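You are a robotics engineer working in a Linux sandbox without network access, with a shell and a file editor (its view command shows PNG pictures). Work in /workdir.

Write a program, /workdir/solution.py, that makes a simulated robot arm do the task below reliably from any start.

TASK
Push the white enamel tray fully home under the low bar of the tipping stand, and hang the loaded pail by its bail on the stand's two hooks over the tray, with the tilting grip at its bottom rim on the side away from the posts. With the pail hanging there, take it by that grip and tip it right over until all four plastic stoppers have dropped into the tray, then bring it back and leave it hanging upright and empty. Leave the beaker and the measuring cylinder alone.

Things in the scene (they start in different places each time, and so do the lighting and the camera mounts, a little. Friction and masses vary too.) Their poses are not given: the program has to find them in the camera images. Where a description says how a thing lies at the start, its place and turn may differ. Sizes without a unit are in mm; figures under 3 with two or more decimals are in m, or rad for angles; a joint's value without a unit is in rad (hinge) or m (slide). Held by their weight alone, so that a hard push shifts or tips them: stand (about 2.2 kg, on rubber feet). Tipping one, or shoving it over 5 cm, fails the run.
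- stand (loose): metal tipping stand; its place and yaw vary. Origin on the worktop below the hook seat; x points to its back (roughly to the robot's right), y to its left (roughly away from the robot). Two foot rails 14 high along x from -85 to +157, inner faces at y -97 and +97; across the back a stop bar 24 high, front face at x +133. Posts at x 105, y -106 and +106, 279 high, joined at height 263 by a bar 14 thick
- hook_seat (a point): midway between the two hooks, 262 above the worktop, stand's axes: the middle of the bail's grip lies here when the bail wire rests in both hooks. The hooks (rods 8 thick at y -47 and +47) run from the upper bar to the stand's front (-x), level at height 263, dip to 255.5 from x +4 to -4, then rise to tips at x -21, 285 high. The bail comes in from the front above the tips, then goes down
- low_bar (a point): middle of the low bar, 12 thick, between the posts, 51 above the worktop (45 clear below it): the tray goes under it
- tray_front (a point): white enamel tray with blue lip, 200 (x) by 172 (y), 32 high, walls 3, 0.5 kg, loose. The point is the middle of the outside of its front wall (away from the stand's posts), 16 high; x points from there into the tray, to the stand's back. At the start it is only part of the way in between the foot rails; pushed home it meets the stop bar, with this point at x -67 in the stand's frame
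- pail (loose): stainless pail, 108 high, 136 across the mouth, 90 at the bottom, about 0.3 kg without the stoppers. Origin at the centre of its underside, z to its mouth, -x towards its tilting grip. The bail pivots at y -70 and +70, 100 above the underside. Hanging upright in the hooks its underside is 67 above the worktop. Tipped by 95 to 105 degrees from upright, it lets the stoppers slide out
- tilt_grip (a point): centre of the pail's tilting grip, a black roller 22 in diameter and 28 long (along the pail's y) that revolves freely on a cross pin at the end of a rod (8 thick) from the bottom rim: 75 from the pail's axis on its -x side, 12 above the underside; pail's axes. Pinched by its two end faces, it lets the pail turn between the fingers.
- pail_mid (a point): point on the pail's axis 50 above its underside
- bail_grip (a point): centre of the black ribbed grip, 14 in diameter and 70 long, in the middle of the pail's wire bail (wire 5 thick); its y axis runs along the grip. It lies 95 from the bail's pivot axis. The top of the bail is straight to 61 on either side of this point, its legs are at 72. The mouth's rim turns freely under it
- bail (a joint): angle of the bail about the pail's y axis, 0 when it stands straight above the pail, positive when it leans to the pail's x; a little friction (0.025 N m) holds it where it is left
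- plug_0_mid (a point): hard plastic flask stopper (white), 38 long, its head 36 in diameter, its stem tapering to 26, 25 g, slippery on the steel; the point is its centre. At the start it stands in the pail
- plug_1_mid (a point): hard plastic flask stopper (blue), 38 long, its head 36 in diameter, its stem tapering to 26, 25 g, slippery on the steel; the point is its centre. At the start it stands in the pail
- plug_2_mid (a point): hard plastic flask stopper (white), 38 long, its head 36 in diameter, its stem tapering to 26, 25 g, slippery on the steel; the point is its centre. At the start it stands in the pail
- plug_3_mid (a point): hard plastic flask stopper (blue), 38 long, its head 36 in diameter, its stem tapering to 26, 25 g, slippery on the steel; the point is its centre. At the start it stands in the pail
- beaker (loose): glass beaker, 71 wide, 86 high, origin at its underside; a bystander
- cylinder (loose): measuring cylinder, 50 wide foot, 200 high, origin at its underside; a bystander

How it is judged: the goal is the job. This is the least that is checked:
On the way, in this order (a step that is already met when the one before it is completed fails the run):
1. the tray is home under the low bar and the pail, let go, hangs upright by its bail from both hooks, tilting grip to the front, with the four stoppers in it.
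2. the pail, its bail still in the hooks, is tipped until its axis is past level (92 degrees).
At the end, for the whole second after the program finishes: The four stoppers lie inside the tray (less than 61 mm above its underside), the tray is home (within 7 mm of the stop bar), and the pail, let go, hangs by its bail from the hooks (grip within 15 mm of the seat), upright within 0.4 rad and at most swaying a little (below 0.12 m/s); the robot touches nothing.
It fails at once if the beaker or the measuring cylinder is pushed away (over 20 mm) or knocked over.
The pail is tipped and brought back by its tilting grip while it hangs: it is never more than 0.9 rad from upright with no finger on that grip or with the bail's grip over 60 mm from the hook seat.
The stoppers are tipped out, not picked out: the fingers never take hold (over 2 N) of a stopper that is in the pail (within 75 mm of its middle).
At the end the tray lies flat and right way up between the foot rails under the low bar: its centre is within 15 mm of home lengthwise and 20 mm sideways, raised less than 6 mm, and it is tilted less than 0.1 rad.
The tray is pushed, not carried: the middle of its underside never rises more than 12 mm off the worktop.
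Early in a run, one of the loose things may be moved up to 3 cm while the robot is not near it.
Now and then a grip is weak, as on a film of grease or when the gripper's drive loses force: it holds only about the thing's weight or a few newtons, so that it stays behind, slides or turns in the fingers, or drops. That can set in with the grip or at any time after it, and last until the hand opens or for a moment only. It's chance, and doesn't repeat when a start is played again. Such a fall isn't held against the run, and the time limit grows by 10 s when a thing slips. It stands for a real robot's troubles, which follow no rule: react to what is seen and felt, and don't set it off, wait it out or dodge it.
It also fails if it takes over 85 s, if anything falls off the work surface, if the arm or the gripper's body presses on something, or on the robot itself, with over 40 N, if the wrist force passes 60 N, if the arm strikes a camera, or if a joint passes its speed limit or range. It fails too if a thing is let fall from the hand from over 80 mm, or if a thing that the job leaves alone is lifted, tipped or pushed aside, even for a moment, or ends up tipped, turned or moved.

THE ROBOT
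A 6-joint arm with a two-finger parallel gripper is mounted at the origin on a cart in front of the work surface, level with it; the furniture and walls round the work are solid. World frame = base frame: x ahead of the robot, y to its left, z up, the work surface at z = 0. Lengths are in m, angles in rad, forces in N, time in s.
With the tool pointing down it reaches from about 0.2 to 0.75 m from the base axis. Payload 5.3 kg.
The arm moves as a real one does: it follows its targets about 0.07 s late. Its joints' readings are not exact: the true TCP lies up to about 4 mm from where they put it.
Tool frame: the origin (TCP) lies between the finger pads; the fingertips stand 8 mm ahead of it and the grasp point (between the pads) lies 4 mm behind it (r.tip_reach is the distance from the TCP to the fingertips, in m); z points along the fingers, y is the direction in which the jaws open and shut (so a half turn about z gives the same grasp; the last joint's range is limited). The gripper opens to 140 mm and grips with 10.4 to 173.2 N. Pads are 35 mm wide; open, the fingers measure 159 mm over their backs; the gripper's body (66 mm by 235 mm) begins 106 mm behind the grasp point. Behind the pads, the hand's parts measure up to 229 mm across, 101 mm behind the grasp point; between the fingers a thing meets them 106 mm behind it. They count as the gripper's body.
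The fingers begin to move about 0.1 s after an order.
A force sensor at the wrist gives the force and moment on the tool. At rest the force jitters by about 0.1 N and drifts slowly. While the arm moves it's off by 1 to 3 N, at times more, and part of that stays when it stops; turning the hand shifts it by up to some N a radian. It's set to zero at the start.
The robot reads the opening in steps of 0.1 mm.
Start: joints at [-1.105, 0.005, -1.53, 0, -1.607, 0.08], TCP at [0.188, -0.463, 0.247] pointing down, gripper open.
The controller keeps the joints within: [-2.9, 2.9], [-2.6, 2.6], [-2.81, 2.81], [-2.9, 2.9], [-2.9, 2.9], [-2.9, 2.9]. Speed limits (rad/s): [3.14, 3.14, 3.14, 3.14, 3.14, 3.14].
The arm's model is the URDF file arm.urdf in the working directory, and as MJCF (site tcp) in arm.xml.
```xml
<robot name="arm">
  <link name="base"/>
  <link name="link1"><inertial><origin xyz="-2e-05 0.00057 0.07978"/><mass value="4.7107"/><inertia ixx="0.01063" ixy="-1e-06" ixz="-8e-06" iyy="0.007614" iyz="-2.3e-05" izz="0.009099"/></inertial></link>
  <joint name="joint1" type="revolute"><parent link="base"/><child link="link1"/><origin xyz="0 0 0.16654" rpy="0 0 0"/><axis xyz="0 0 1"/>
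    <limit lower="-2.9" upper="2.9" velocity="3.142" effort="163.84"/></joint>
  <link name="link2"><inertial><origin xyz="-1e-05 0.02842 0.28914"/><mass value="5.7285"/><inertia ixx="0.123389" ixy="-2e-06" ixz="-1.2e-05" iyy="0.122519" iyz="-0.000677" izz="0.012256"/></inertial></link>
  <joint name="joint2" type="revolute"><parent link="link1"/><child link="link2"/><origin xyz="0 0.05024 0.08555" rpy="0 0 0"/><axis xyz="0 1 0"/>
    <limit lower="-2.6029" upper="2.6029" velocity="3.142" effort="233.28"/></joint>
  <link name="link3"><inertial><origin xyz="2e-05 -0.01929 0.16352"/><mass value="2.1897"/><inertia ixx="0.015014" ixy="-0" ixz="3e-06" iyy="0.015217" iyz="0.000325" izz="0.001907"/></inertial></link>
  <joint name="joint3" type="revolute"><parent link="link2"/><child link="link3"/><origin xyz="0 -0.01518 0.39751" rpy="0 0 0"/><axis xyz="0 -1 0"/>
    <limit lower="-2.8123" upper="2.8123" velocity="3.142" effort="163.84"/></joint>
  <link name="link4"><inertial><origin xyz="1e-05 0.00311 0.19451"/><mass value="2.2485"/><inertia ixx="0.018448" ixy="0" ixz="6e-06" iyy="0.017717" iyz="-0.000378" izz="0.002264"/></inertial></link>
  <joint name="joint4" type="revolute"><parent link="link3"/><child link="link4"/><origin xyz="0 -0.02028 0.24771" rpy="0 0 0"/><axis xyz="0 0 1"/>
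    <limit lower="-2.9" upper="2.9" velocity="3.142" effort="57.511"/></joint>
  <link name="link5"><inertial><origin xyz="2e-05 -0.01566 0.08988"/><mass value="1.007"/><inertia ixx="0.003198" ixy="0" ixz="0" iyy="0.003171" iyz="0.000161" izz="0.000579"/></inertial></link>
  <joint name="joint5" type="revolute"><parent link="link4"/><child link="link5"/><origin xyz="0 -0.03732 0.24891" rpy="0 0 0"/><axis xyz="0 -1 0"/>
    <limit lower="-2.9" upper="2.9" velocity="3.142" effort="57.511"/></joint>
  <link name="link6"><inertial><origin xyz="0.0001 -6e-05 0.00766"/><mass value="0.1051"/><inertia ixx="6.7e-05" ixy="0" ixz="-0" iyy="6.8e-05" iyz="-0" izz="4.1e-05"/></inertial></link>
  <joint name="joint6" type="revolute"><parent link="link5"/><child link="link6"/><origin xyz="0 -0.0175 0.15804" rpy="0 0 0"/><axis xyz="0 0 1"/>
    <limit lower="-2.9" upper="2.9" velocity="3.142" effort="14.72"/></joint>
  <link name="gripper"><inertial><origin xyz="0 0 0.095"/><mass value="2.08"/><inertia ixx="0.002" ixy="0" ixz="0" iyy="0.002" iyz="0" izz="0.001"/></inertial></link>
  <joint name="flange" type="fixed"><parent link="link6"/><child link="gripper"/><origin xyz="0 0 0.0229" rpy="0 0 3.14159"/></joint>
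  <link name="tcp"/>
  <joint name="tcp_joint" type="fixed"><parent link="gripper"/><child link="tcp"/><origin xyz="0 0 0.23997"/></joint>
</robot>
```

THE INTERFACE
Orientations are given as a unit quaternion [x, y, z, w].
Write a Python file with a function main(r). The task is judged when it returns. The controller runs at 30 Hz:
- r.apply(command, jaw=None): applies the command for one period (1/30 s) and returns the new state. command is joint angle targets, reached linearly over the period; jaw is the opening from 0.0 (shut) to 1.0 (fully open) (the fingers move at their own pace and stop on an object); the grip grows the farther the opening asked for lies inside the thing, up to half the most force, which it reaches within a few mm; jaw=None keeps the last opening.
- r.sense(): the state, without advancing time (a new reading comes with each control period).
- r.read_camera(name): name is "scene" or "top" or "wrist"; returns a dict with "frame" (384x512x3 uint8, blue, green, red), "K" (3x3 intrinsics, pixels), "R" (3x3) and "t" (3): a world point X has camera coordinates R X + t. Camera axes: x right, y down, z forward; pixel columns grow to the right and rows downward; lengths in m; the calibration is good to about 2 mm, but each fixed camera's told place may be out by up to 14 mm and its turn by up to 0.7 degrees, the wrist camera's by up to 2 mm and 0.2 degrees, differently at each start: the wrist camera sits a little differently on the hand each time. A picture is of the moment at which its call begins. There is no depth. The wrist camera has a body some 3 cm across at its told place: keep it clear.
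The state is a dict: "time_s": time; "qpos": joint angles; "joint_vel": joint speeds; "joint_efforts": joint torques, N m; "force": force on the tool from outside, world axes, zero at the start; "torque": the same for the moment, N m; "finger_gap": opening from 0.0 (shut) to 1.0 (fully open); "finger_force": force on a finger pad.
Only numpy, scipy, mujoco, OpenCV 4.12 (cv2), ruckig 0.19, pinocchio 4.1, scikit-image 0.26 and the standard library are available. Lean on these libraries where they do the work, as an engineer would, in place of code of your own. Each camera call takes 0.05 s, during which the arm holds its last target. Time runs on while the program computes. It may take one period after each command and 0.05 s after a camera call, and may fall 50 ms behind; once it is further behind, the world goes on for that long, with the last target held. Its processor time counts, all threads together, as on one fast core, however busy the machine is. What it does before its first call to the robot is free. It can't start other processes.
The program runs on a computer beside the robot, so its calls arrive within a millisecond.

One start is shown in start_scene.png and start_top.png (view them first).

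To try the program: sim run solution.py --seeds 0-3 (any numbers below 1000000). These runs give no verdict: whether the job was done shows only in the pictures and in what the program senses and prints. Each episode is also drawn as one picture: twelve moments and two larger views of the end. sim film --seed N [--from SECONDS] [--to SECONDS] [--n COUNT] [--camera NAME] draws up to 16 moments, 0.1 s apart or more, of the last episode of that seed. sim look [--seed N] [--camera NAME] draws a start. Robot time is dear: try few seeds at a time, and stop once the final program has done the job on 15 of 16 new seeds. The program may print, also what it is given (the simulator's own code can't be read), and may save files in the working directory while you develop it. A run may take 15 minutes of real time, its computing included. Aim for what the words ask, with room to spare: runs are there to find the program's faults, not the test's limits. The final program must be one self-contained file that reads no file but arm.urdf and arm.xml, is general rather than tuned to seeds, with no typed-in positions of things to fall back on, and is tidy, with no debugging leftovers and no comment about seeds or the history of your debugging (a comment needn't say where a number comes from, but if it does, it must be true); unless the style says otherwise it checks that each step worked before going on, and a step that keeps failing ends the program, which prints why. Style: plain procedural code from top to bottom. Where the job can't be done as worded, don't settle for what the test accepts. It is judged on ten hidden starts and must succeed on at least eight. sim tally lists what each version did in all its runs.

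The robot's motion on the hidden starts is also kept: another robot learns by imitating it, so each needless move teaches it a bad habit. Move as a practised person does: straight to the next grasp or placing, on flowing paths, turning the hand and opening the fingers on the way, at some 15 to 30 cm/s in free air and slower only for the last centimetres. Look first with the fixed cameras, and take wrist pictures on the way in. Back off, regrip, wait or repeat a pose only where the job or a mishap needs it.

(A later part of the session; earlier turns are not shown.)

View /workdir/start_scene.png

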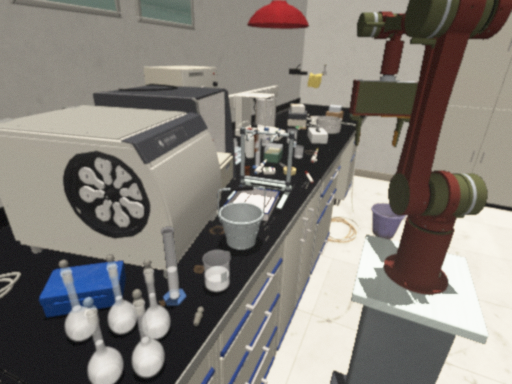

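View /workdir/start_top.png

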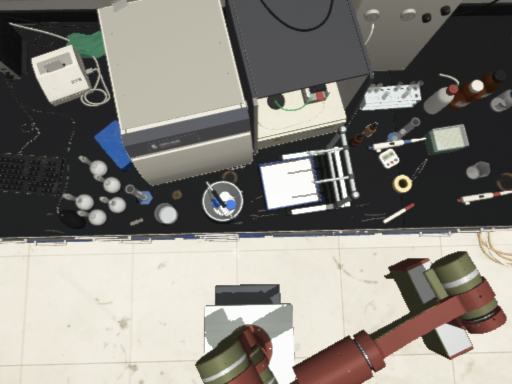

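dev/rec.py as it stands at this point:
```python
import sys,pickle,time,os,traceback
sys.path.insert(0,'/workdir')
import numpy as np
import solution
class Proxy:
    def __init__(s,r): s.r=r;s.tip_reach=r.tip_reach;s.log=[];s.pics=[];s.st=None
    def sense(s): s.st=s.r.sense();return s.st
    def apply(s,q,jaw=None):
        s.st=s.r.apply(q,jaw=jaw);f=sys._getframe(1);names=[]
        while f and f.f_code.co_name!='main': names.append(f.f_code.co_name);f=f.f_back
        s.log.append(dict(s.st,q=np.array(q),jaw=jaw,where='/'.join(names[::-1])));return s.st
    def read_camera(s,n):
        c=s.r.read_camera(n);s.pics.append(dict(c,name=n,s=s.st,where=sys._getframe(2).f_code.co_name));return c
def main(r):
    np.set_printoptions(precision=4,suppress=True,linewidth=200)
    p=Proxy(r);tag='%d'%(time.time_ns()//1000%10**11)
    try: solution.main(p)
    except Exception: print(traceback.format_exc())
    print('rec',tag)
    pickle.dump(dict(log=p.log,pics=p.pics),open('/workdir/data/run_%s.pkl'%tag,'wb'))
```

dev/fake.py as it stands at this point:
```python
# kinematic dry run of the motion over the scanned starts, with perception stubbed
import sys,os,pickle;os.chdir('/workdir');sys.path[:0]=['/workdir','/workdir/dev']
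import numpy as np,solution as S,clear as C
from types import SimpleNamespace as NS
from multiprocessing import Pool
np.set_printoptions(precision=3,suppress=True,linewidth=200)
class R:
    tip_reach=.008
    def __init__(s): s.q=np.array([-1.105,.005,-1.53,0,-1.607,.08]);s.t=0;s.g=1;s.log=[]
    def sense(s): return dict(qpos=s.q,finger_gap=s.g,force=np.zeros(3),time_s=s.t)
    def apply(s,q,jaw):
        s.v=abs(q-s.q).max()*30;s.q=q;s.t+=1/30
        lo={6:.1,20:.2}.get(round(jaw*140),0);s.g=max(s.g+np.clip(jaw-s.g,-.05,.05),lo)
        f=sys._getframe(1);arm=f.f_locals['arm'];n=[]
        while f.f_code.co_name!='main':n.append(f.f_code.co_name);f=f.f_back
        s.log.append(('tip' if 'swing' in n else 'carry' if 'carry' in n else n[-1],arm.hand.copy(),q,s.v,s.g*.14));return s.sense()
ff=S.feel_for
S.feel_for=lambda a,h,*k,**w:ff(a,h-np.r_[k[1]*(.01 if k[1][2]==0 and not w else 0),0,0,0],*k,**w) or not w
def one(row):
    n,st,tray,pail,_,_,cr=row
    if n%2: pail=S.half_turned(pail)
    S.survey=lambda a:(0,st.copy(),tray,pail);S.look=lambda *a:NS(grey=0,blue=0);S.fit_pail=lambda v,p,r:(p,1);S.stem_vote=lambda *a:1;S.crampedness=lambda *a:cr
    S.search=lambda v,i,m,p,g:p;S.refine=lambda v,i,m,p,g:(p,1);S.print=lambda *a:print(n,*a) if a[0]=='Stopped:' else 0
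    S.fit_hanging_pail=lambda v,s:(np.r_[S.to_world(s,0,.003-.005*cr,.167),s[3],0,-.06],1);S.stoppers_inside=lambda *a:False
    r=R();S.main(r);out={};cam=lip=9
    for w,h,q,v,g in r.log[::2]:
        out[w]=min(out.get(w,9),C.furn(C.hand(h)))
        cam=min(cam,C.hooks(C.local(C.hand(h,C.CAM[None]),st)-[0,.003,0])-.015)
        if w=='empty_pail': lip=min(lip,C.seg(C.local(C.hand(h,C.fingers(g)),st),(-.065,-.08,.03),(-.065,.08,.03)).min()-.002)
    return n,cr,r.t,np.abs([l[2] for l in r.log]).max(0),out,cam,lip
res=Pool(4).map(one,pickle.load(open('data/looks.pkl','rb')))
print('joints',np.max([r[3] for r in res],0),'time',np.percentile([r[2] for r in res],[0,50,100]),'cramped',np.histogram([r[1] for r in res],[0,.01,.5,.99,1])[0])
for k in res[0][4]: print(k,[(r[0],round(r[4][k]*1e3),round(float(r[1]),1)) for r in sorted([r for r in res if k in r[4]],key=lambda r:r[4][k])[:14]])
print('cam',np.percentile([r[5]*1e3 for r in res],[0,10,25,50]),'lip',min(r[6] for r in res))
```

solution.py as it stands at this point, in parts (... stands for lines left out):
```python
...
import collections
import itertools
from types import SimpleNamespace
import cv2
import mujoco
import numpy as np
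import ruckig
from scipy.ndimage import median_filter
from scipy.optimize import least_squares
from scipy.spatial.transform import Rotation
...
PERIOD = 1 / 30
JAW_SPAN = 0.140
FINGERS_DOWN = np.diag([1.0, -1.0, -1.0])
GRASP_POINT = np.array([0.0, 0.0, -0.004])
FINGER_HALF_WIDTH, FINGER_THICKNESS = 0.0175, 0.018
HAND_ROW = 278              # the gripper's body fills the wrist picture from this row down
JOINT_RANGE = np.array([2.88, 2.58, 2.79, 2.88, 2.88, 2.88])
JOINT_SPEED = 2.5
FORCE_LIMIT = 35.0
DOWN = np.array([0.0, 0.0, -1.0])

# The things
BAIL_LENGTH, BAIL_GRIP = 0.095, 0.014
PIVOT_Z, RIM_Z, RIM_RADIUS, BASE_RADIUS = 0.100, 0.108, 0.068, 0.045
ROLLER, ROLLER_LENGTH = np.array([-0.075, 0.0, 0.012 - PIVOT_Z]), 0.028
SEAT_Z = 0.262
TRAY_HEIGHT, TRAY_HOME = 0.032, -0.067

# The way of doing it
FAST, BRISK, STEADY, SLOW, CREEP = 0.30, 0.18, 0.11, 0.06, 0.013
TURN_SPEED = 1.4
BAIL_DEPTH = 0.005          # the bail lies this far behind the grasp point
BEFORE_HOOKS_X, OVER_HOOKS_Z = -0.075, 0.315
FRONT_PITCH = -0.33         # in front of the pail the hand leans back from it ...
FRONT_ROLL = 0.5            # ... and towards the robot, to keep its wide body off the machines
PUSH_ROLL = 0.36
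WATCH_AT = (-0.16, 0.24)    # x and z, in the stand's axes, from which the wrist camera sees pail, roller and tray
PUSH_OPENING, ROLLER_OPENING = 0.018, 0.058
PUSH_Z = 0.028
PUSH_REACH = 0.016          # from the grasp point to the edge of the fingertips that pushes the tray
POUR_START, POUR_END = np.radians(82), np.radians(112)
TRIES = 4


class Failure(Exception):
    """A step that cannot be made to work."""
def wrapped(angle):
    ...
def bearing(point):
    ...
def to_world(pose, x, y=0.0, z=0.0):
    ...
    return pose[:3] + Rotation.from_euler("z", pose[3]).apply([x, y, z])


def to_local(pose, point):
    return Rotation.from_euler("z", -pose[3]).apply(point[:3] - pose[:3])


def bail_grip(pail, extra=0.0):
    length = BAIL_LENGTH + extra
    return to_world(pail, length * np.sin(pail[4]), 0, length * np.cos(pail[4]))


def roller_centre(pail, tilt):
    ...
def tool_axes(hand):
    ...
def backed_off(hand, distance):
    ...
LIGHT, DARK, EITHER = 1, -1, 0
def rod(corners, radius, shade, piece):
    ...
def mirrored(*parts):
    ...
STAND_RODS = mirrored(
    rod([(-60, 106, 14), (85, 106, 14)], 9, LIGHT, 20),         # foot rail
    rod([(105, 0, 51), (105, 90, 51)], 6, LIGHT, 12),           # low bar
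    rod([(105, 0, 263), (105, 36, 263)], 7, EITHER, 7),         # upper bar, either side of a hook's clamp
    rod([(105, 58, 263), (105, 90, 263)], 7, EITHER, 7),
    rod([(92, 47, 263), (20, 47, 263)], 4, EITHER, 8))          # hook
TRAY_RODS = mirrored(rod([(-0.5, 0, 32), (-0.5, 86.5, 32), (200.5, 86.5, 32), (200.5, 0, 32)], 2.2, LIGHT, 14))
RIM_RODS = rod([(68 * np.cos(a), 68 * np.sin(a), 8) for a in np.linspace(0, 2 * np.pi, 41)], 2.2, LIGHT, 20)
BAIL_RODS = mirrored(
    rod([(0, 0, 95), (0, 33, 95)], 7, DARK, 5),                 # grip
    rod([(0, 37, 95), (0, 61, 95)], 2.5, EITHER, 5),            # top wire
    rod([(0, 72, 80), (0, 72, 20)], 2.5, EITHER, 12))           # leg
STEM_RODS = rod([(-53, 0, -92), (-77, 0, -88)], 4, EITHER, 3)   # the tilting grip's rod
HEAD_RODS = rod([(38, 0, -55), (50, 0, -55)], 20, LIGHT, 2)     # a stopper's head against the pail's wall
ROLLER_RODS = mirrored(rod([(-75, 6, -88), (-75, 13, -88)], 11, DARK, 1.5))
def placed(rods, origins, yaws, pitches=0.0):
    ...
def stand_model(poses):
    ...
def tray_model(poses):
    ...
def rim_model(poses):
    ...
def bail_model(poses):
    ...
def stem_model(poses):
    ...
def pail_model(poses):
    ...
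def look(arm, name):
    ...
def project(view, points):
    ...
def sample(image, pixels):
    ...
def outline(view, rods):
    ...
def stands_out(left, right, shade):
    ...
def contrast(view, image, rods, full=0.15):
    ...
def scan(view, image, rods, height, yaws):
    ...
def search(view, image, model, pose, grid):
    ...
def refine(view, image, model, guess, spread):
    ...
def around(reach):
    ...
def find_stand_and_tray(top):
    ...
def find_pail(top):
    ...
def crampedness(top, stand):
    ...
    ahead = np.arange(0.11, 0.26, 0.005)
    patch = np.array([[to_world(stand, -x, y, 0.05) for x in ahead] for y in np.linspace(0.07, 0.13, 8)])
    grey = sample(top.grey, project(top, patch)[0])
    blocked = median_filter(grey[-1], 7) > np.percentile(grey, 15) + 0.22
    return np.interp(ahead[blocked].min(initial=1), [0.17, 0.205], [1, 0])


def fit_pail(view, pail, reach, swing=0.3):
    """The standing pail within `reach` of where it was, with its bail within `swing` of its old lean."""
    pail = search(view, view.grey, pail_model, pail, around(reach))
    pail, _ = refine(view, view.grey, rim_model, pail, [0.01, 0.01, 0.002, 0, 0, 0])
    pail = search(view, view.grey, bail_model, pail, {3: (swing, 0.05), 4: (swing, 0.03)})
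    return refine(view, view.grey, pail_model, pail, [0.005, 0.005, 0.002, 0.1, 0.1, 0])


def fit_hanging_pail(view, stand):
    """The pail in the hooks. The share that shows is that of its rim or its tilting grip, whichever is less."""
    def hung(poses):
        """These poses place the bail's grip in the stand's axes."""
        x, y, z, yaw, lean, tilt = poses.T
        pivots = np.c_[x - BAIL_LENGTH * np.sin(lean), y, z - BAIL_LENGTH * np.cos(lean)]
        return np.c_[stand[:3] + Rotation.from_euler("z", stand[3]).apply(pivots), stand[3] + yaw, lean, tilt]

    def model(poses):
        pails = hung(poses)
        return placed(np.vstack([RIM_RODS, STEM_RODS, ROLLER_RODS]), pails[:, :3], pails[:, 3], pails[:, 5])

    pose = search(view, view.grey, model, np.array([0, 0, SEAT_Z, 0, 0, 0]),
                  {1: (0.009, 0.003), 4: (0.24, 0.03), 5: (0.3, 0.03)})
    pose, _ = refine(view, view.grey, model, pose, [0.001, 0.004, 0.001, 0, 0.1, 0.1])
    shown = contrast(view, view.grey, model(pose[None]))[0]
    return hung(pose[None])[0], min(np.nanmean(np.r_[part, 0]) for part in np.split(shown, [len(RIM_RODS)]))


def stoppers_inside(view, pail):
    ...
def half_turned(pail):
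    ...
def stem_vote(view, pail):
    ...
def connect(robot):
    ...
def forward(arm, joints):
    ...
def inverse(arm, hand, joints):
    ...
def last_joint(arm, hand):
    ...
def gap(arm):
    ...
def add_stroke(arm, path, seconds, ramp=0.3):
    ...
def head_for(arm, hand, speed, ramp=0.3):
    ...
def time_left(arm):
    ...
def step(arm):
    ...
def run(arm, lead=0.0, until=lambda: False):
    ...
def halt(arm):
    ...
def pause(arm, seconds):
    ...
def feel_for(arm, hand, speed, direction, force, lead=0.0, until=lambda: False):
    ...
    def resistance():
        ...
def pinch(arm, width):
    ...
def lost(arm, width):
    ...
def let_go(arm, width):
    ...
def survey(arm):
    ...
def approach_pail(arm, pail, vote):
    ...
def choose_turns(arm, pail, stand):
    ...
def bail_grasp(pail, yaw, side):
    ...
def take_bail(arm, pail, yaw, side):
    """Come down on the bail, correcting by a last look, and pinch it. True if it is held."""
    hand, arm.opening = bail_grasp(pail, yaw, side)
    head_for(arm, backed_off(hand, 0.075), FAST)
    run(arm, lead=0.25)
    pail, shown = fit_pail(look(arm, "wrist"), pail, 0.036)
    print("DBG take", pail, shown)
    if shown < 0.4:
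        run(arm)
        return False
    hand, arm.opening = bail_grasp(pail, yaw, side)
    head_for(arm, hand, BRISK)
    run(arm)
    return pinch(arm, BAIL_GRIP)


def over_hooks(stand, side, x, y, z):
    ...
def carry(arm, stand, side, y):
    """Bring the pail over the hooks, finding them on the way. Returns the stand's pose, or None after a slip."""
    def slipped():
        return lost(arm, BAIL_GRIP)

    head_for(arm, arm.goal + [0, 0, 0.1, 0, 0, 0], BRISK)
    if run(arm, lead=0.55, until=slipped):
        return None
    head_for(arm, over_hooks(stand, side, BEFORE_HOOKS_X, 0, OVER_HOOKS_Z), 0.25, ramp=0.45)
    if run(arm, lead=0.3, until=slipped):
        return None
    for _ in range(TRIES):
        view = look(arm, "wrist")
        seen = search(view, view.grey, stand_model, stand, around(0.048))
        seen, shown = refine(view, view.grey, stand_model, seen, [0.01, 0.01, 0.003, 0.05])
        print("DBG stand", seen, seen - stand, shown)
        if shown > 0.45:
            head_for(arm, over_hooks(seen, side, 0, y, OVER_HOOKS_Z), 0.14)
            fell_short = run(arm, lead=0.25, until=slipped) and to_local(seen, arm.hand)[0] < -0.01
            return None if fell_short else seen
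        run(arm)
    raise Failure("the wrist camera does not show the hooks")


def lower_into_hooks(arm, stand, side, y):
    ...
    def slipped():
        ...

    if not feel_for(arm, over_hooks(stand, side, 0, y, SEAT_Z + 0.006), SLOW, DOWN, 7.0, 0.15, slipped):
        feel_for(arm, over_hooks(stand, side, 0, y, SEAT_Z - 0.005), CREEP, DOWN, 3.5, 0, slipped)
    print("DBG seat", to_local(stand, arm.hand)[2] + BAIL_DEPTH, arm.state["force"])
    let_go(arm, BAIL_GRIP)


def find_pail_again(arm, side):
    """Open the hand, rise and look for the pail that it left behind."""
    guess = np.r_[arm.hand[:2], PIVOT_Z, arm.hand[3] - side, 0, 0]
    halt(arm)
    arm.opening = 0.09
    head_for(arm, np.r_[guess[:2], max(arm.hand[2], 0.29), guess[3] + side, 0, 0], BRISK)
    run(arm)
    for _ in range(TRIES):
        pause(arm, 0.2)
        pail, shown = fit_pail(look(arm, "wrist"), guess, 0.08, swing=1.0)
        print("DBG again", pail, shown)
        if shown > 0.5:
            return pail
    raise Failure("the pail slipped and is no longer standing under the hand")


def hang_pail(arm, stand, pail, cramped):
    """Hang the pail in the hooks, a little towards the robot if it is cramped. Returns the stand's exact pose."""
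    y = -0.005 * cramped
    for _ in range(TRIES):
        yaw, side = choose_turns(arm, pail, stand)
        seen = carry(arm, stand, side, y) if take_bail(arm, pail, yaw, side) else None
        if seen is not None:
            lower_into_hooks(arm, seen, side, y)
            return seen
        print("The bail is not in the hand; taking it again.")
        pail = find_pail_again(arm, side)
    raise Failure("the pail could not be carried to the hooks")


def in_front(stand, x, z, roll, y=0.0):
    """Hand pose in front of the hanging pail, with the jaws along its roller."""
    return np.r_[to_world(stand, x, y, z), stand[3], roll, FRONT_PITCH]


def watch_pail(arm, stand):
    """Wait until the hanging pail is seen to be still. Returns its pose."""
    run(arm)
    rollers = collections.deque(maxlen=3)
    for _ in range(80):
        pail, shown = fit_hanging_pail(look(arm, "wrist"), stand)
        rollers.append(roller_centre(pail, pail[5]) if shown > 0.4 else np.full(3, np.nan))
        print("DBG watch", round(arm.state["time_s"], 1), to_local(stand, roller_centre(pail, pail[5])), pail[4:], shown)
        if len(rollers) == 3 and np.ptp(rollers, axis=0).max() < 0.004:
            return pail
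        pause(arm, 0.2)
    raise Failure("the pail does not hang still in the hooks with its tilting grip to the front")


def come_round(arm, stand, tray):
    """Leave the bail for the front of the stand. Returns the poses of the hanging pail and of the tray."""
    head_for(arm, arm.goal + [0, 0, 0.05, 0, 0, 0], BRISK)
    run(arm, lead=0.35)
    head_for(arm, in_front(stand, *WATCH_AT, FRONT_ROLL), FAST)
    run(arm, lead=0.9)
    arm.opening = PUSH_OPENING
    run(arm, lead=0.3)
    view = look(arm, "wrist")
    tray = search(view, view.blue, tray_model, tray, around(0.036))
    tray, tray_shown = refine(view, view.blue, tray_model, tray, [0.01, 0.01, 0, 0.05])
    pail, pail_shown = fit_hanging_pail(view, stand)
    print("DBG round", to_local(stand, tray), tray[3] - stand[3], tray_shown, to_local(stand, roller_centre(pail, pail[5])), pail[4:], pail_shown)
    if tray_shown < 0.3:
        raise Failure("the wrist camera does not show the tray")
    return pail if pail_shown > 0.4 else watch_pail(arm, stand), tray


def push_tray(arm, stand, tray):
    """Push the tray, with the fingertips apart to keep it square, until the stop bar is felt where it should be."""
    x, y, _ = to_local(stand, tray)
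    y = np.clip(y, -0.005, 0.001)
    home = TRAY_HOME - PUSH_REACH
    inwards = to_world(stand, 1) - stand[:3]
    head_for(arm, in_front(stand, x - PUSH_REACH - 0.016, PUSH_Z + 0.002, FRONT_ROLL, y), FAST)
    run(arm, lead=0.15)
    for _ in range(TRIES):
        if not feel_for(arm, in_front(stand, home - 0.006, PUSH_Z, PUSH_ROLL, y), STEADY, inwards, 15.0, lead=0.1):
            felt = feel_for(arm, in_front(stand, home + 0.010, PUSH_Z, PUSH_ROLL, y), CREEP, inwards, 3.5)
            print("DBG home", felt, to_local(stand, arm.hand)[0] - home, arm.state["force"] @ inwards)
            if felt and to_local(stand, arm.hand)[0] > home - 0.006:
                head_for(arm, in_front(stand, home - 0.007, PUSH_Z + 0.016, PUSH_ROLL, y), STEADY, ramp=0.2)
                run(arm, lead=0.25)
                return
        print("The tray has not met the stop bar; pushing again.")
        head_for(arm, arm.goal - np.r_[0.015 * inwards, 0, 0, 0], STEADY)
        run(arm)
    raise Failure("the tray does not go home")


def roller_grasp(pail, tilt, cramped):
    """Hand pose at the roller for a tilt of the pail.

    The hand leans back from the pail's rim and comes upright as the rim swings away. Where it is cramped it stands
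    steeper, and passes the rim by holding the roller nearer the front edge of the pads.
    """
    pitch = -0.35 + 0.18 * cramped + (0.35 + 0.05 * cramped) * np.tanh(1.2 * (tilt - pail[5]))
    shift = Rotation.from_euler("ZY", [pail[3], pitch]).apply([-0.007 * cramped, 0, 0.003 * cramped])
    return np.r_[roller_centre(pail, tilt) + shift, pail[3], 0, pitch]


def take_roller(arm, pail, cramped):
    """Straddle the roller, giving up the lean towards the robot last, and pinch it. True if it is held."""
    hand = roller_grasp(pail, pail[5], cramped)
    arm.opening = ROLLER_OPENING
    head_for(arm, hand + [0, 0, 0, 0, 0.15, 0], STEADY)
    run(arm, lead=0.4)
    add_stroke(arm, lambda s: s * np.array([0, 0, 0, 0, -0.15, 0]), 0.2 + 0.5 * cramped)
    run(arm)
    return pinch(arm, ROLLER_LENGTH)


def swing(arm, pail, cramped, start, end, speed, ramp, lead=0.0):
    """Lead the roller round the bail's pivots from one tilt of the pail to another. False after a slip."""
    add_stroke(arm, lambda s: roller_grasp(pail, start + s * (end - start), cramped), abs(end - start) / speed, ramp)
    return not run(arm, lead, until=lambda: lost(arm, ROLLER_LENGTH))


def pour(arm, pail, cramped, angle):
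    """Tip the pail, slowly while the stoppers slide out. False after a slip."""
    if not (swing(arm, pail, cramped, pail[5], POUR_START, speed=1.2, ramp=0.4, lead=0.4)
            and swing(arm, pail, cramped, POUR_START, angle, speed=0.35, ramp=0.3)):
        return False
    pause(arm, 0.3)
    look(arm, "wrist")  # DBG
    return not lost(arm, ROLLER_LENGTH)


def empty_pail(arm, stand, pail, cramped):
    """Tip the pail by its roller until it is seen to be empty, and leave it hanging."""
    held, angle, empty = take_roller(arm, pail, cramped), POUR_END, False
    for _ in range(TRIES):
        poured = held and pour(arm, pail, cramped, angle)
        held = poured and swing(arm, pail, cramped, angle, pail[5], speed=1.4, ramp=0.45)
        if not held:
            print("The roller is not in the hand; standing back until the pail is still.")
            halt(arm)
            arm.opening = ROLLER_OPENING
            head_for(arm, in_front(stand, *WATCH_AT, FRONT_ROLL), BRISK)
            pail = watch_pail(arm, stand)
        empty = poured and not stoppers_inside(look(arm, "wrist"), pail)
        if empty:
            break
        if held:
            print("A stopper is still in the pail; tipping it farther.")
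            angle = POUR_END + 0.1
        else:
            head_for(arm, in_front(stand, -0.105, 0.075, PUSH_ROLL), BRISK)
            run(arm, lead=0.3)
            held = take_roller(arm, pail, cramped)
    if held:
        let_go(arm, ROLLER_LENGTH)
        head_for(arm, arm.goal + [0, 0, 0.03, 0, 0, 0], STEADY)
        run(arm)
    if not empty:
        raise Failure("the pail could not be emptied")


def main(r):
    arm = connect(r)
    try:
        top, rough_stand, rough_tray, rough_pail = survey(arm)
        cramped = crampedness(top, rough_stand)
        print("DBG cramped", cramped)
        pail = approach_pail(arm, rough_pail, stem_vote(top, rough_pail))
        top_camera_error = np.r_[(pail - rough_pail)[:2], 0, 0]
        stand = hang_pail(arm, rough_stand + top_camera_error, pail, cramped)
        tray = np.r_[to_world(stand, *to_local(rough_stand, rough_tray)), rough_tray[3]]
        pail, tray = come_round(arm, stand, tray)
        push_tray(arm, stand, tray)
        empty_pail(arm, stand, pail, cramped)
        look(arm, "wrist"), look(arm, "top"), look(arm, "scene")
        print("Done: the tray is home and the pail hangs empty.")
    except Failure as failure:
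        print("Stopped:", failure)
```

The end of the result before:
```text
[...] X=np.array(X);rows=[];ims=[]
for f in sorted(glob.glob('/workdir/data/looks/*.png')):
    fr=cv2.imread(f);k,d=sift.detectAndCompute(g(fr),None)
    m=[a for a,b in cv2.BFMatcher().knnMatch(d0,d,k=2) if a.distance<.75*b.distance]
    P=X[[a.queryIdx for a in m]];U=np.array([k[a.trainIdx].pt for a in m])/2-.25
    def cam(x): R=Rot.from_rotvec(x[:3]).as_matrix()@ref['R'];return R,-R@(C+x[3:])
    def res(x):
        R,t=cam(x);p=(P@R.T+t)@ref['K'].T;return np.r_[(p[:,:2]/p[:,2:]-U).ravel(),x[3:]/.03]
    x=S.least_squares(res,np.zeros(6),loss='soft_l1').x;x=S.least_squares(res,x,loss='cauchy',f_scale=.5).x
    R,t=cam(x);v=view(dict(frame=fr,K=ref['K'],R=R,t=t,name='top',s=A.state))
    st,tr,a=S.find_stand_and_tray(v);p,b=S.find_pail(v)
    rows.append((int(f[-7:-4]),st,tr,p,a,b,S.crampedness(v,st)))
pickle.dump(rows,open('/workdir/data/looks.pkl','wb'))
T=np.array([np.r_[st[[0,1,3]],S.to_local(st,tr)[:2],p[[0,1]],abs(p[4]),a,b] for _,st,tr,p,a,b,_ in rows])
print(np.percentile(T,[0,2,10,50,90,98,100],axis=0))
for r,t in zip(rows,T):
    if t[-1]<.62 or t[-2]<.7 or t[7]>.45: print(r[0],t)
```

```bash
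cd /workdir && cp solution.py dev/solution_v1.py && python3 - <<'E'
s=open('solution.py').read()
def rep(a,b):
    global s
    assert s.count(a)==1,(s.count(a),a)
    s=s.replace(a,b)
def between(a,b,new):
    global s
    i=s.index(a);j=s.index(b,i);s=s[:i]+new+s[j:]
rep("FORCE_LIMIT = 35.0","FORCE_LIMIT = 45.0")
rep("TRAY_HEIGHT, TRAY_HOME = 0.032, -0.067","TRAY_LENGTH, TRAY_HEIGHT, TRAY_HOME = 0.200, 0.032, -0.067")
rep("PUSH_ROLL = 0.36","PUSH_ROLL = 0.38")
rep("PUSH_Z = 0.028\nPUSH_REACH = 0.016 ","PUSH_Z, ROLLER_Z = 0.027, 0.075\nPUSH_REACH = 0.020 ")
rep("BEFORE_HOOKS_X, OVER","FALLEN_BAIL = 0.9           # a bail that leans more than this has to be stood up first\nBEFORE_HOOKS_X, OVER")
rep('''def bail_grip(pail, extra''','''def moved_with(pose, old, new):
    """The pose that keeps its place beside a thing that was at `old` and is at `new`."""
    return np.r_[to_world(new, *to_local(old, pose)), pose[3] + new[3] - old[3]]


def bail_grip(pail, extra''')
between("def fit_pail(","def fit_hanging_pail",'''def fit_tray(view, tray):
    tray = search(view, view.blue, tray_model, tray, around(0.036))
    tray, shown = refine(view, view.blue, tray_model, tray, [0.01, 0.01, 0, 0.05])
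    if shown < 0.3:
        raise Failure("the wrist camera does not show the tray")
    return tray


def fit_pail(view, pail, reach, turn, lean):
    """The standing pail, whose place, yaw and bail's lean may be out by this much."""
    pail = search(view, view.grey, pail_model if lean < 0.5 else rim_model, pail, around(reach))
    pail, _ = refine(view, view.grey, rim_model, pail, [0.01, 0.01, 0.002, 0, 0, 0])
    pail = search(view, view.grey, bail_model, pail, {3: (turn, 0.05), 4: (lean, 0.03)})
    return refine(view, view.grey, pail_model, pail, [0.005, 0.005, 0.002, 0.1, 0.1, 0])


''')
rep('fit_pail(look(arm, "wrist"), pail, 0.036)','fit_pail(look(arm, "wrist"), pail, reach=0.036, turn=0.3, lean=0.3)')
rep('''finding them on the way. Returns the stand's pose, or None after a slip."""''','''finding them on the way.

    Returns the stand's pose and the picture that shows it, or None after a slip.
    """''')
rep("return None if fell_short else seen","return None if fell_short else (seen, view)")
between("def find_pail_again(","def roller_grasp",'''def find_pail_again(arm, side):
    """Open the hand, rise and look for the pail that it left behind."""
    guess = np.r_[arm.hand[:2], PIVOT_Z, arm.hand[3] - side, 0, 0]
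    halt(arm)
    arm.opening = 0.09
    head_for(arm, np.r_[guess[:2], max(arm.hand[2], 0.29), guess[3] + side, 0, 0], BRISK)
    run(arm)
    for _ in range(TRIES):
        pause(arm, 0.3)
        pail, shown = fit_pail(look(arm, "wrist"), guess, reach=0.12, turn=0.8, lean=2.1)
        print("DBG again", pail, shown)
        if shown > 0.4:
            return pail
    raise Failure("the pail slipped and is no longer standing under the hand")


def raise_bail(arm, pail, yaw, side):
    """Pinch a bail that has fallen over, swing it up about its pivots and leave it standing."""
    def path(s):
        turn = s * np.clip(pail[4], -1.05, 1.05)
        grip = bail_grip(np.r_[pail[:4], pail[4] - turn]) - 0.005 * s * DOWN
        return np.r_[grip, yaw, (0.55 * np.sign(pail[4]) - turn) * np.sign(side), 0]

    arm.opening = BAIL_GRIP + 0.018
    head_for(arm, backed_off(path(0), 0.06), BRISK)
    run(arm, lead=0.2)
    head_for(arm, path(0), STEADY)
    run(arm)
    if pinch(arm, BAIL_GRIP):
        add_stroke(arm, path, 1.0)
        run(arm)
    let_go(arm, BAIL_GRIP)


def hang_pail(arm, stand, pail, cramped):
    """Hang the pail in the hooks, a little towards the robot if it is cramped.

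    Returns the stand's exact pose and the picture that shows it.
    """
    y = -0.005 * cramped
    for _ in range(TRIES + 1):
        yaw, side = choose_turns(arm, pail, stand)
        if abs(pail[4]) > FALLEN_BAIL:
            print("The bail has fallen over; standing it up.")
            raise_bail(arm, pail, yaw, side)
        elif take_bail(arm, pail, yaw, side) and (arrived := carry(arm, stand, side, y)):
            stand, view = arrived
            lower_into_hooks(arm, stand, side, y)
            return stand, view
        else:
            print("The bail is not in the hand; taking it again.")
        pail = find_pail_again(arm, side)
    raise Failure("the pail could not be carried to the hooks")


def in_front(stand, x, z, roll, y=0.0, yaw=0.0):
    """Hand pose in front of the hanging pail, with the jaws along its roller."""
    return np.r_[to_world(stand, x, y, z), stand[3] + yaw, roll, FRONT_PITCH]


def settle_pail(arm, stand):
    """Stand back and look at the hanging pail; if it swings, stop it with the fingertips. Returns its pose."""
    for _ in range(TRIES):
        head_for(arm, in_front(stand, *WATCH_AT, FRONT_ROLL), FAST)
        run(arm)
        rollers = []
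        for _ in range(3):
            pause(arm, 0.15)
            pail, shown = fit_hanging_pail(look(arm, "wrist"), stand)
            rollers.append(roller_centre(pail, pail[5]) if shown > 0.35 else np.full(3, np.nan))
            print("DBG watch", round(arm.state["time_s"], 1), to_local(stand, roller_centre(pail, pail[5])), pail[4:], shown)
        if np.ptp(rollers, axis=0).max() < 0.008:
            return pail
        print("The pail is swinging; steadying it.")
        arm.opening = 0.004
        head_for(arm, in_front(stand, -0.15, ROLLER_Z, FRONT_ROLL), FAST)
        run(arm, lead=0.3)
        head_for(arm, in_front(stand, -0.088, ROLLER_Z, PUSH_ROLL), SLOW)
        run(arm)
        pause(arm, 0.8)
        head_for(arm, in_front(stand, -0.108, ROLLER_Z, PUSH_ROLL), CREEP)
        run(arm, lead=0.3)
    raise Failure("the pail does not hang still in the hooks with its tilting grip to the front")


def come_round(arm, stand, tray):
    """Leave the bail for the front of the stand. Returns the poses of the hanging pail and of the tray."""
    head_for(arm, arm.goal + [0, 0, 0.05, 0, 0, 0], BRISK)
    run(arm, lead=0.35)
    head_for(arm, in_front(stand, *WATCH_AT, FRONT_ROLL), FAST)
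    run(arm, lead=0.9)
    arm.opening = PUSH_OPENING
    run(arm, lead=0.3)
    view = look(arm, "wrist")
    old = tray
    tray = fit_tray(view, tray)
    pail, shown = fit_hanging_pail(view, stand)
    print("DBG round", to_local(stand, old), old[3] - stand[3], tray - old, to_local(stand, roller_centre(pail, pail[5])), pail[4:], shown)
    if shown < 0.4 or abs(pail[4]) > 0.12:
        pail = settle_pail(arm, stand)
    return pail, tray


def push_tray(arm, stand, tray):
    """Push the tray until the stop bar is felt where it should be.

    Two fingertips steer it, keeping its back on the middle line so that its corners pass the posts.
    """
    x, y, _ = to_local(stand, tray)
    aside = np.clip(y + TRAY_LENGTH * (tray[3] - stand[3]), -0.006, 0.006)
    home = TRAY_HOME - PUSH_REACH
    inwards, leftwards = to_world(stand, 1) - stand[:3], to_world(stand, 0, 1) - stand[:3]

    def pushing(short):
        return in_front(stand, home - short, PUSH_Z, PUSH_ROLL, aside)

    arm.opening = PUSH_OPENING
    head_for(arm, in_front(stand, x - PUSH_REACH - 0.014, PUSH_Z, FRONT_ROLL, y + aside, -y / TRAY_LENGTH), FAST)
    run(arm, lead=0.15)
    for _ in range(TRIES):
        caught = feel_for(arm, pushing(0.006), STEADY, inwards, 13.0, lead=0.1)
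        stopped = caught or feel_for(arm, pushing(-0.012), CREEP, inwards, 3.5)
        short = home - to_local(stand, arm.hand)[0]
        print("DBG home", caught, stopped, short, arm.state["force"] @ inwards, arm.state["force"] @ leftwards)
        if stopped and short < 0.005:
            head_for(arm, pushing(0.012), STEADY, ramp=0.15)
            run(arm, lead=0.1)
            return
        print("The tray has not met the stop bar; pushing again behind the corner that has caught.")
        aside = -np.copysign(0.03, arm.state["force"] @ leftwards)
        head_for(arm, arm.goal - np.r_[0.012 * inwards, 0, 0, 0], STEADY, ramp=0.15)
        run(arm, lead=0.1)
        head_for(arm, pushing(short + 0.012), STEADY)
        run(arm, lead=0.1)
    raise Failure("the tray does not go home")


''')
between("def take_roller(","def swing",'''def take_roller(arm, stand, pail, cramped):
    """Straddle the roller from the front, giving up the lean towards the robot last, and pinch it. True if held."""
    hand = roller_grasp(pail, pail[5], cramped)
    head_for(arm, in_front(stand, -0.098, ROLLER_Z - 0.005, PUSH_ROLL - 0.05), BRISK)
    pause(arm, 0.15)
    arm.opening = ROLLER_OPENING
    run(arm, lead=0.3)
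    head_for(arm, hand + [0, 0, 0, 0, 0.15, 0], STEADY)
    run(arm, lead=0.4)
    add_stroke(arm, lambda s: s * np.array([0, 0, 0, 0, -0.15, 0]), 0.2 + 0.5 * cramped)
    run(arm)
    return pinch(arm, ROLLER_LENGTH)


''')
between("def empty_pail(","def main",'''def empty_pail(arm, stand, pail, cramped):
    """Tip the pail by its roller until it is seen to be empty, and leave it hanging still."""
    held, empty, angle = False, False, POUR_END
    for _ in range(TRIES):
        held = held or take_roller(arm, stand, pail, cramped)
        poured = held and pour(arm, pail, cramped, angle)
        held = poured and swing(arm, pail, cramped, angle, pail[5], speed=1.4, ramp=0.45)
        if held:
            view = look(arm, "wrist")
            held = abs(fit_hanging_pail(view, stand)[0][4] - pail[4]) < 0.08
            print("DBG lean", fit_hanging_pail(view, stand)[0][4:] - pail[4:])
        if not held:
            print("The roller has slipped in the fingers or out of them; standing back.")
            halt(arm)
            let_go(arm, ROLLER_LENGTH)
            pail = settle_pail(arm, stand)
            view = look(arm, "wrist")
        empty = poured and not stoppers_inside(view, pail)
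        if empty:
            break
        if poured:
            print("A stopper is still in the pail; tipping it farther.")
            angle = POUR_END + 0.1
    if held:
        let_go(arm, ROLLER_LENGTH)
        head_for(arm, arm.goal - np.r_[0.03 * DOWN, 0, 0, 0], STEADY)
        run(arm)
    if not empty:
        raise Failure("the pail could not be emptied")


''')
between("        stand = hang_pail(","        empty_pail(arm, stand",'''        stand, view = hang_pail(arm, rough_stand + top_camera_error, pail, cramped)
        tray = fit_tray(view, moved_with(rough_tray, rough_stand, stand))
        pail, tray_from_front = come_round(arm, stand, tray)
        # The joints' errors change as the hand turns; the tray, seen both times, shows by how much.
        push_tray(arm, moved_with(stand, tray, tray_from_front), tray_from_front)
''')
rep('''        look(arm, "wrist"), look(arm, "top"), look(arm, "scene")\n''','')
open('solution.py','w').write(s)

r=open('dev/rec.py').read()
r=r.replace("    print('rec',tag)","""    print('rec',tag,'t',round(p.st['time_s'],1))
    def main():
        def end(n): p.read_camera(n)
        end('top');end('scene')
        for k in range(5):
            end('wrist')
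            for j in range(3): p.apply(p.log[-1]['q'],p.log[-1]['jaw'])
    main()""")
open('dev/rec.py','w').write(r)
f=open('dev/fake.py').read()
f=f.replace("S.fit_pail=lambda v,p,r:(p,1)","S.fit_pail=lambda v,p,**k:(p,1);calls=[];S.fit_tray=lambda v,t:(calls.append(1),t+np.r_[S.to_world(st,.002,.003)-st[:3],0]*(len(calls)>1))[1]")
f=f.replace("k[1]*(.01 if k[1][2]==0 and not w else 0)","k[1]*(.012 if k[1][2]==0 and not w else 0)")
open('dev/fake.py','w').write(f)
E
cd dev && time python3 fake.py | grep -v DBG
```

```text
joints [1.105 0.6   2.536 0.774 1.862 2.84 ] time [19.833 21.7   24.367] cramped [85  9  7 19]
approach_pail [(128, 109, 0.0), (146, 111, 0.1), (132, 113, 0.0), (216, 115, 0.0), (191, 119, 1.0), (207, 121, 0.0), (201, 121, 0.0), (149, 123, 0.0), (173, 124, 1.0), (179, 125, 0.0), (203, 125, 1.0), (162, 125, 0.0), (196, 126, 0.0), (208, 126, 0.0)]
hang_pail [(179, 18, 0.0), (173, 24, 1.0), (110, 30, 0.9), (120, 33, 1.0), (101, 33, 0.0), (132, 33, 0.0), (105, 34, 0.0), (207, 35, 0.0), (109, 41, 0.3), (189, 42, 0.0), (188, 43, 0.0), (122, 43, 0.0), (128, 43, 0.0), (130, 43, 0.0)]
carry [(191, 7, 1.0), (159, 7, 0.1), (133, 8, 0.0), (146, 16, 0.1), (149, 16, 0.0), (132, 16, 0.0), (179, 18, 0.0), (201, 19, 0.0), (110, 20, 0.9), (139, 21, 0.0), (147, 22, 0.0), (171, 22, 1.0), (219, 22, 0.0), (120, 22, 1.0)]
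come_round [(209, 23, 1.0), (191, 24, 1.0), (172, 26, 1.0), (197, 27, 0.7), (215, 29, 1.0), (199, 31, 1.0), (157, 32, 1.0), (134, 34, 0.4), (180, 37, 0.9), (100, 40, 0.9), (140, 41, 1.0), (112, 41, 1.0), (159, 42, 0.1), (115, 43, 1.0)]
push_tray [(209, 2, 1.0), (157, 10, 1.0), (199, 11, 1.0), (215, 17, 1.0), (100, 23, 0.9), (112, 24, 1.0), (140, 25, 1.0), (134, 26, 0.4), (171, 29, 1.0), (115, 29, 1.0), (110, 32, 0.9), (187, 32, 0.7), (164, 36, 1.0), (106, 38, 1.0)]
empty_pail [(140, -12, 1.0), (171, -8, 1.0), (115, -7, 1.0), (157, -2, 1.0), (209, -1, 1.0), (172, 2, 1.0), (191, 3, 1.0), (164, 4, 1.0), (120, 6, 1.0), (106, 7, 1.0), (141, 8, 1.0), (199, 12, 1.0), (134, 12, 0.4), (215, 12, 1.0)]
tip [(140, -12, 1.0), (171, -8, 1.0), (115, -7, 1.0), (157, -2, 1.0), (172, 2, 1.0), (191, 2, 1.0), (164, 4, 1.0), (120, 6, 1.0), (209, 6, 1.0), (106, 7, 1.0), (141, 8, 1.0), (199, 12, 1.0), (134, 12, 0.4), (215, 12, 1.0)]
cam [ 8.917  8.92  17.046 23.173] lip 0.009600229016320863

real	0m15.479s
user	0m53.677s
sys	0m0.210s
```

```bash
cd /workdir && sed -i 's/ROLLER_Z - 0.005, PUSH_ROLL - 0.05), BRISK/ROLLER_Z - 0.005, PUSH_ROLL), BRISK/' solution.py && (sim run dev/rec.py --seeds 30 > /tmp/r30.txt 2>&1 & sim run dev/rec.py --seeds 32 > /tmp/r32.txt 2>&1 & wait); cat /tmp/r30.txt /tmp/r32.txt
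```

```bash
cd /workdir/dev && cat > arc.py <<'E'
import sys,pickle;sys.path[:0]=['/workdir','/workdir/dev']
import numpy as np,solution as S,clear as C
np.set_printoptions(precision=0,suppress=True,linewidth=200)
R={r[0]:r for r in pickle.load(open('/workdir/data/looks.pkl','rb'))}
ts=np.array([-.06,0,.1,.2,.35,.5,.7,.9,1.1,1.4,1.95])
for tw,dy in((0,0),(-.07,0),(-.07,.005),(-.12,.005)):
  print('twist',tw,dy)
  for n in(140,171,115,157,172,191,164,120,209):
    st=R[n][1];p=np.r_[S.to_world(st,0,-.002+dy,.167),st[3],0,-.06]
    H=[S.roller_grasp(p,t,1.)+[0,0,0,tw,0,0] for t in ts]
    print(n,np.array([1e3*C.furn(C.hand(h)) for h in H]))
  print('cam',np.array([1e3*(C.hooks(C.local(C.hand(h,C.CAM[None]),st)-[0,.003,0])-.015) for h in H]))
  print('body-hooks',np.array([1e3*(C.hooks(C.local(C.hand(h),st)-[0,.003,0])) for h in H]))
  print('body-pail',np.array([1e3*(C.pail(C.local(C.hand(h),st),t)) for h,t in zip(H,ts)]))
E
python3 arc.py
```

```text
seed 30: ran (24.75 s, 0.05 s of it while the program computed)
  peaks (forces smoothed over 0.04 s; joint_speed as a share of its limit): {'wrist_N': 15.39, 'joint_speed': 0.76}
  printed:
    DBG cramped 0.0
    DBG approach [ 0.5152  0.0508  0.1004 -1.5388 -0.3111  0.    ] 0.722244873046875 0.7 2.6069965
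    DBG take [ 0.511   0.0463  0.1011 -1.5298 -0.3105  0.    ] 0.898161810797614
    DBG stand [ 0.5647 -0.2193  0.0032 -1.2728] [-0.0065 -0.0079  0.0032 -0.0071] 0.88235295
    DBG seat 0.25955 [-1.6885 -0.1695  2.7547]
    DBG round [-0.1316  0.007   0.    ] -0.020555036283526507 [ 0.0041  0.0006  0.     -0.0147] [-0.0708  0.0011  0.0757] [-0.0289 -0.0159] 0.6444356
    DBG home False True -0.004183333333333358 -14.14682423907743 -1.9812907725742779
    DBG lean [-0.0263  0.0312]
    DBG inside 0.0 0.02773126
    Done: the tray is home and the pail hangs empty.
    rec 23043994439 t 22.6
seed 30 drawn, picture: /workdir/pics/film_48_30.png
1 run
seed 32: ran (24.96 s, 0.06 s of it while the program computed)
  peaks (forces smoothed over 0.04 s; joint_speed as a share of its limit): {'wrist_N': 11.07, 'joint_speed': 0.78}
  printed:
    DBG cramped 0.42857142857142694
    DBG approach [ 0.4979  0.0047  0.1032 -0.1902 -0.3899  0.    ] 0.6508732216030944 -1.3397909 -0.49955773
    DBG take [ 0.4969  0.0006  0.102   2.9284  0.3934 -0.    ] 0.8754494455125597
    DBG stand [ 0.5642 -0.2076  0.0022 -1.3491] [-0.005  -0.0027  0.0022  0.0061] 0.8651826439834223
    DBG seat 0.26128333333333326 [-0.3724  0.7082  1.8491]
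    DBG round [-0.1354  0.005   0.    ] 0.011994828906240373 [ 0.0034  0.0006  0.     -0.0243] [-0.0681  0.0009  0.0735] [-0.0022 -0.074 ] 0.74915636
    DBG home False True -0.002883333333333335 -11.198211152401491 -1.9789346323245864
    DBG lean [-0.0228 -0.0305]
    DBG inside 0.0 0.16666667
    Done: the tray is home and the pail hangs empty.
    rec 23044120867 t 22.8
seed 32 drawn, picture: /workdir/pics/film_49_32.png
1 run
```

```text
twist 0 0
140 [-12. -11.  -9.  -7.  -5.  -6.  -6.  -3.   3.  19.  26.]
171 [-8. -8. -8. -8. -8. -8. -8. -8. -3. 12. 29.]
115 [-7. -6. -4. -2.  0. -1. -1.  2.  8. 23. 27.]
157 [-2. -1.  1.  3.  5.  4.  4.  6. 12. 15. 17.]
172 [ 2.  2.  2.  2.  3.  2.  2.  4.  9. 25. 38.]
191 [ 3.  3.  4.  4.  4.  4.  3.  3.  3.  2. 28.]
164 [ 4.  5.  7.  9. 11. 10. 10. 12. 19. 34. 42.]
120 [ 6.  6.  6.  6.  7.  6.  6.  8. 13. 28. 43.]
209 [ 6.  6.  6.  7.  7.  7.  7.  7.  8.  9. 14.]
cam [  9.   9.   9.  11.  16.  24.  38.  56.  76. 108. 164.]
body-hooks [54. 53. 51. 50. 48. 47. 46. 46. 44. 48. 78.]
body-pail [  7.   8.  10.  15.  22.  30.  44.  59.  76. 101. 132.]
twist -0.07 0
140 [-3. -2. -1.  1.  4.  2.  2.  5. 11. 24. 26.]
171 [-9. -9. -7. -5. -2. -4. -4. -1.  5. 21. 28.]
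115 [ 1.  2.  4.  6.  9.  7.  7. 10. 16. 26. 27.]
157 [ 4.  5.  7.  9. 11. 10. 10. 13. 14. 15. 17.]
172 [ 3.  4.  5.  8. 10.  9.  9. 11. 18. 33. 38.]
191 [-1. -0.  0.  1.  2.  2.  2.  3.  2.  8. 33.]
164 [12. 13. 15. 17. 19. 18. 18. 21. 27. 39. 42.]
120 [ 5.  6.  8. 10. 13. 12. 12. 15. 20. 36. 42.]
209 [ 2.  3.  4.  5.  6.  6.  6.  7.  8.  9. 14.]
cam [ 10.  12.  14.  16.  21.  29.  42.  60.  79. 111. 167.]
body-hooks [50. 50. 48. 47. 45. 44. 44. 43. 41. 47. 78.]
body-pail [  7.   8.  10.  15.  22.  30.  44.  59.  76. 101. 132.]
twist -0.07 0.005
140 [-3. -2. -1.  2.  4.  2.  2.  5. 11. 19. 21.]
171 [-9. -9. -7. -5. -2. -4. -4. -1.  5. 21. 23.]
115 [ 1.  2.  4.  6.  9.  7.  7. 10. 16. 21. 22.]
157 [ 4.  5.  6.  7.  8.  8.  9.  9.  9. 10. 12.]
172 [ 3.  4.  5.  8. 10.  9.  9. 11. 18. 32. 33.]
191 [-6. -5. -5. -4. -3. -3. -3. -2. -3.  7. 28.]
164 [13. 13. 15. 17. 20. 18. 18. 21. 27. 34. 37.]
120 [ 5.  6.  8. 10. 12. 11. 11. 14. 20. 35. 37.]
209 [-3. -2. -1. -0.  1.  1.  1.  2.  3.  4.  9.]
cam [  7.   8.   9.  11.  17.  25.  40.  58.  78. 109. 166.]
body-hooks [50. 49. 48. 46. 45. 44. 43. 43. 40. 47. 78.]
body-pail [  7.   8.  10.  15.  22.  30.  44.  59.  76. 101. 132.]
twist -0.12 0.005
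140 [-0.  0.  2.  5.  8.  7.  7. 10. 15. 20. 22.]
171 [-3. -3. -1.  1.  4.  2.  2.  5. 11. 23. 24.]
115 [ 5.  6.  8. 11. 13. 12. 13. 15. 21. 22. 22.]
157 [ 2.  3.  4.  6.  7.  8.  8.  9. 10. 11. 13.]
172 [ 9. 10. 12. 14. 16. 14. 15. 17. 23. 32. 33.]
191 [-9. -8. -7. -6. -5. -4. -3. -3. -3. 13. 28.]
164 [19. 20. 21. 23. 26. 24. 24. 27. 33. 34. 37.]
120 [12. 12. 14. 16. 18. 17. 17. 20. 26. 37. 38.]
209 [-5. -4. -3. -1.  0.  1.  2.  2.  3.  5. 10.]
cam [  9.  11.  12.  15.  21.  29.  43.  60.  80. 111. 167.]
body-hooks [48. 47. 45. 44. 43. 42. 41. 41. 39. 46. 78.]
body-pail [  7.   8.  10.  15.  22.  30.  44.  59.  76. 101. 132.]
```

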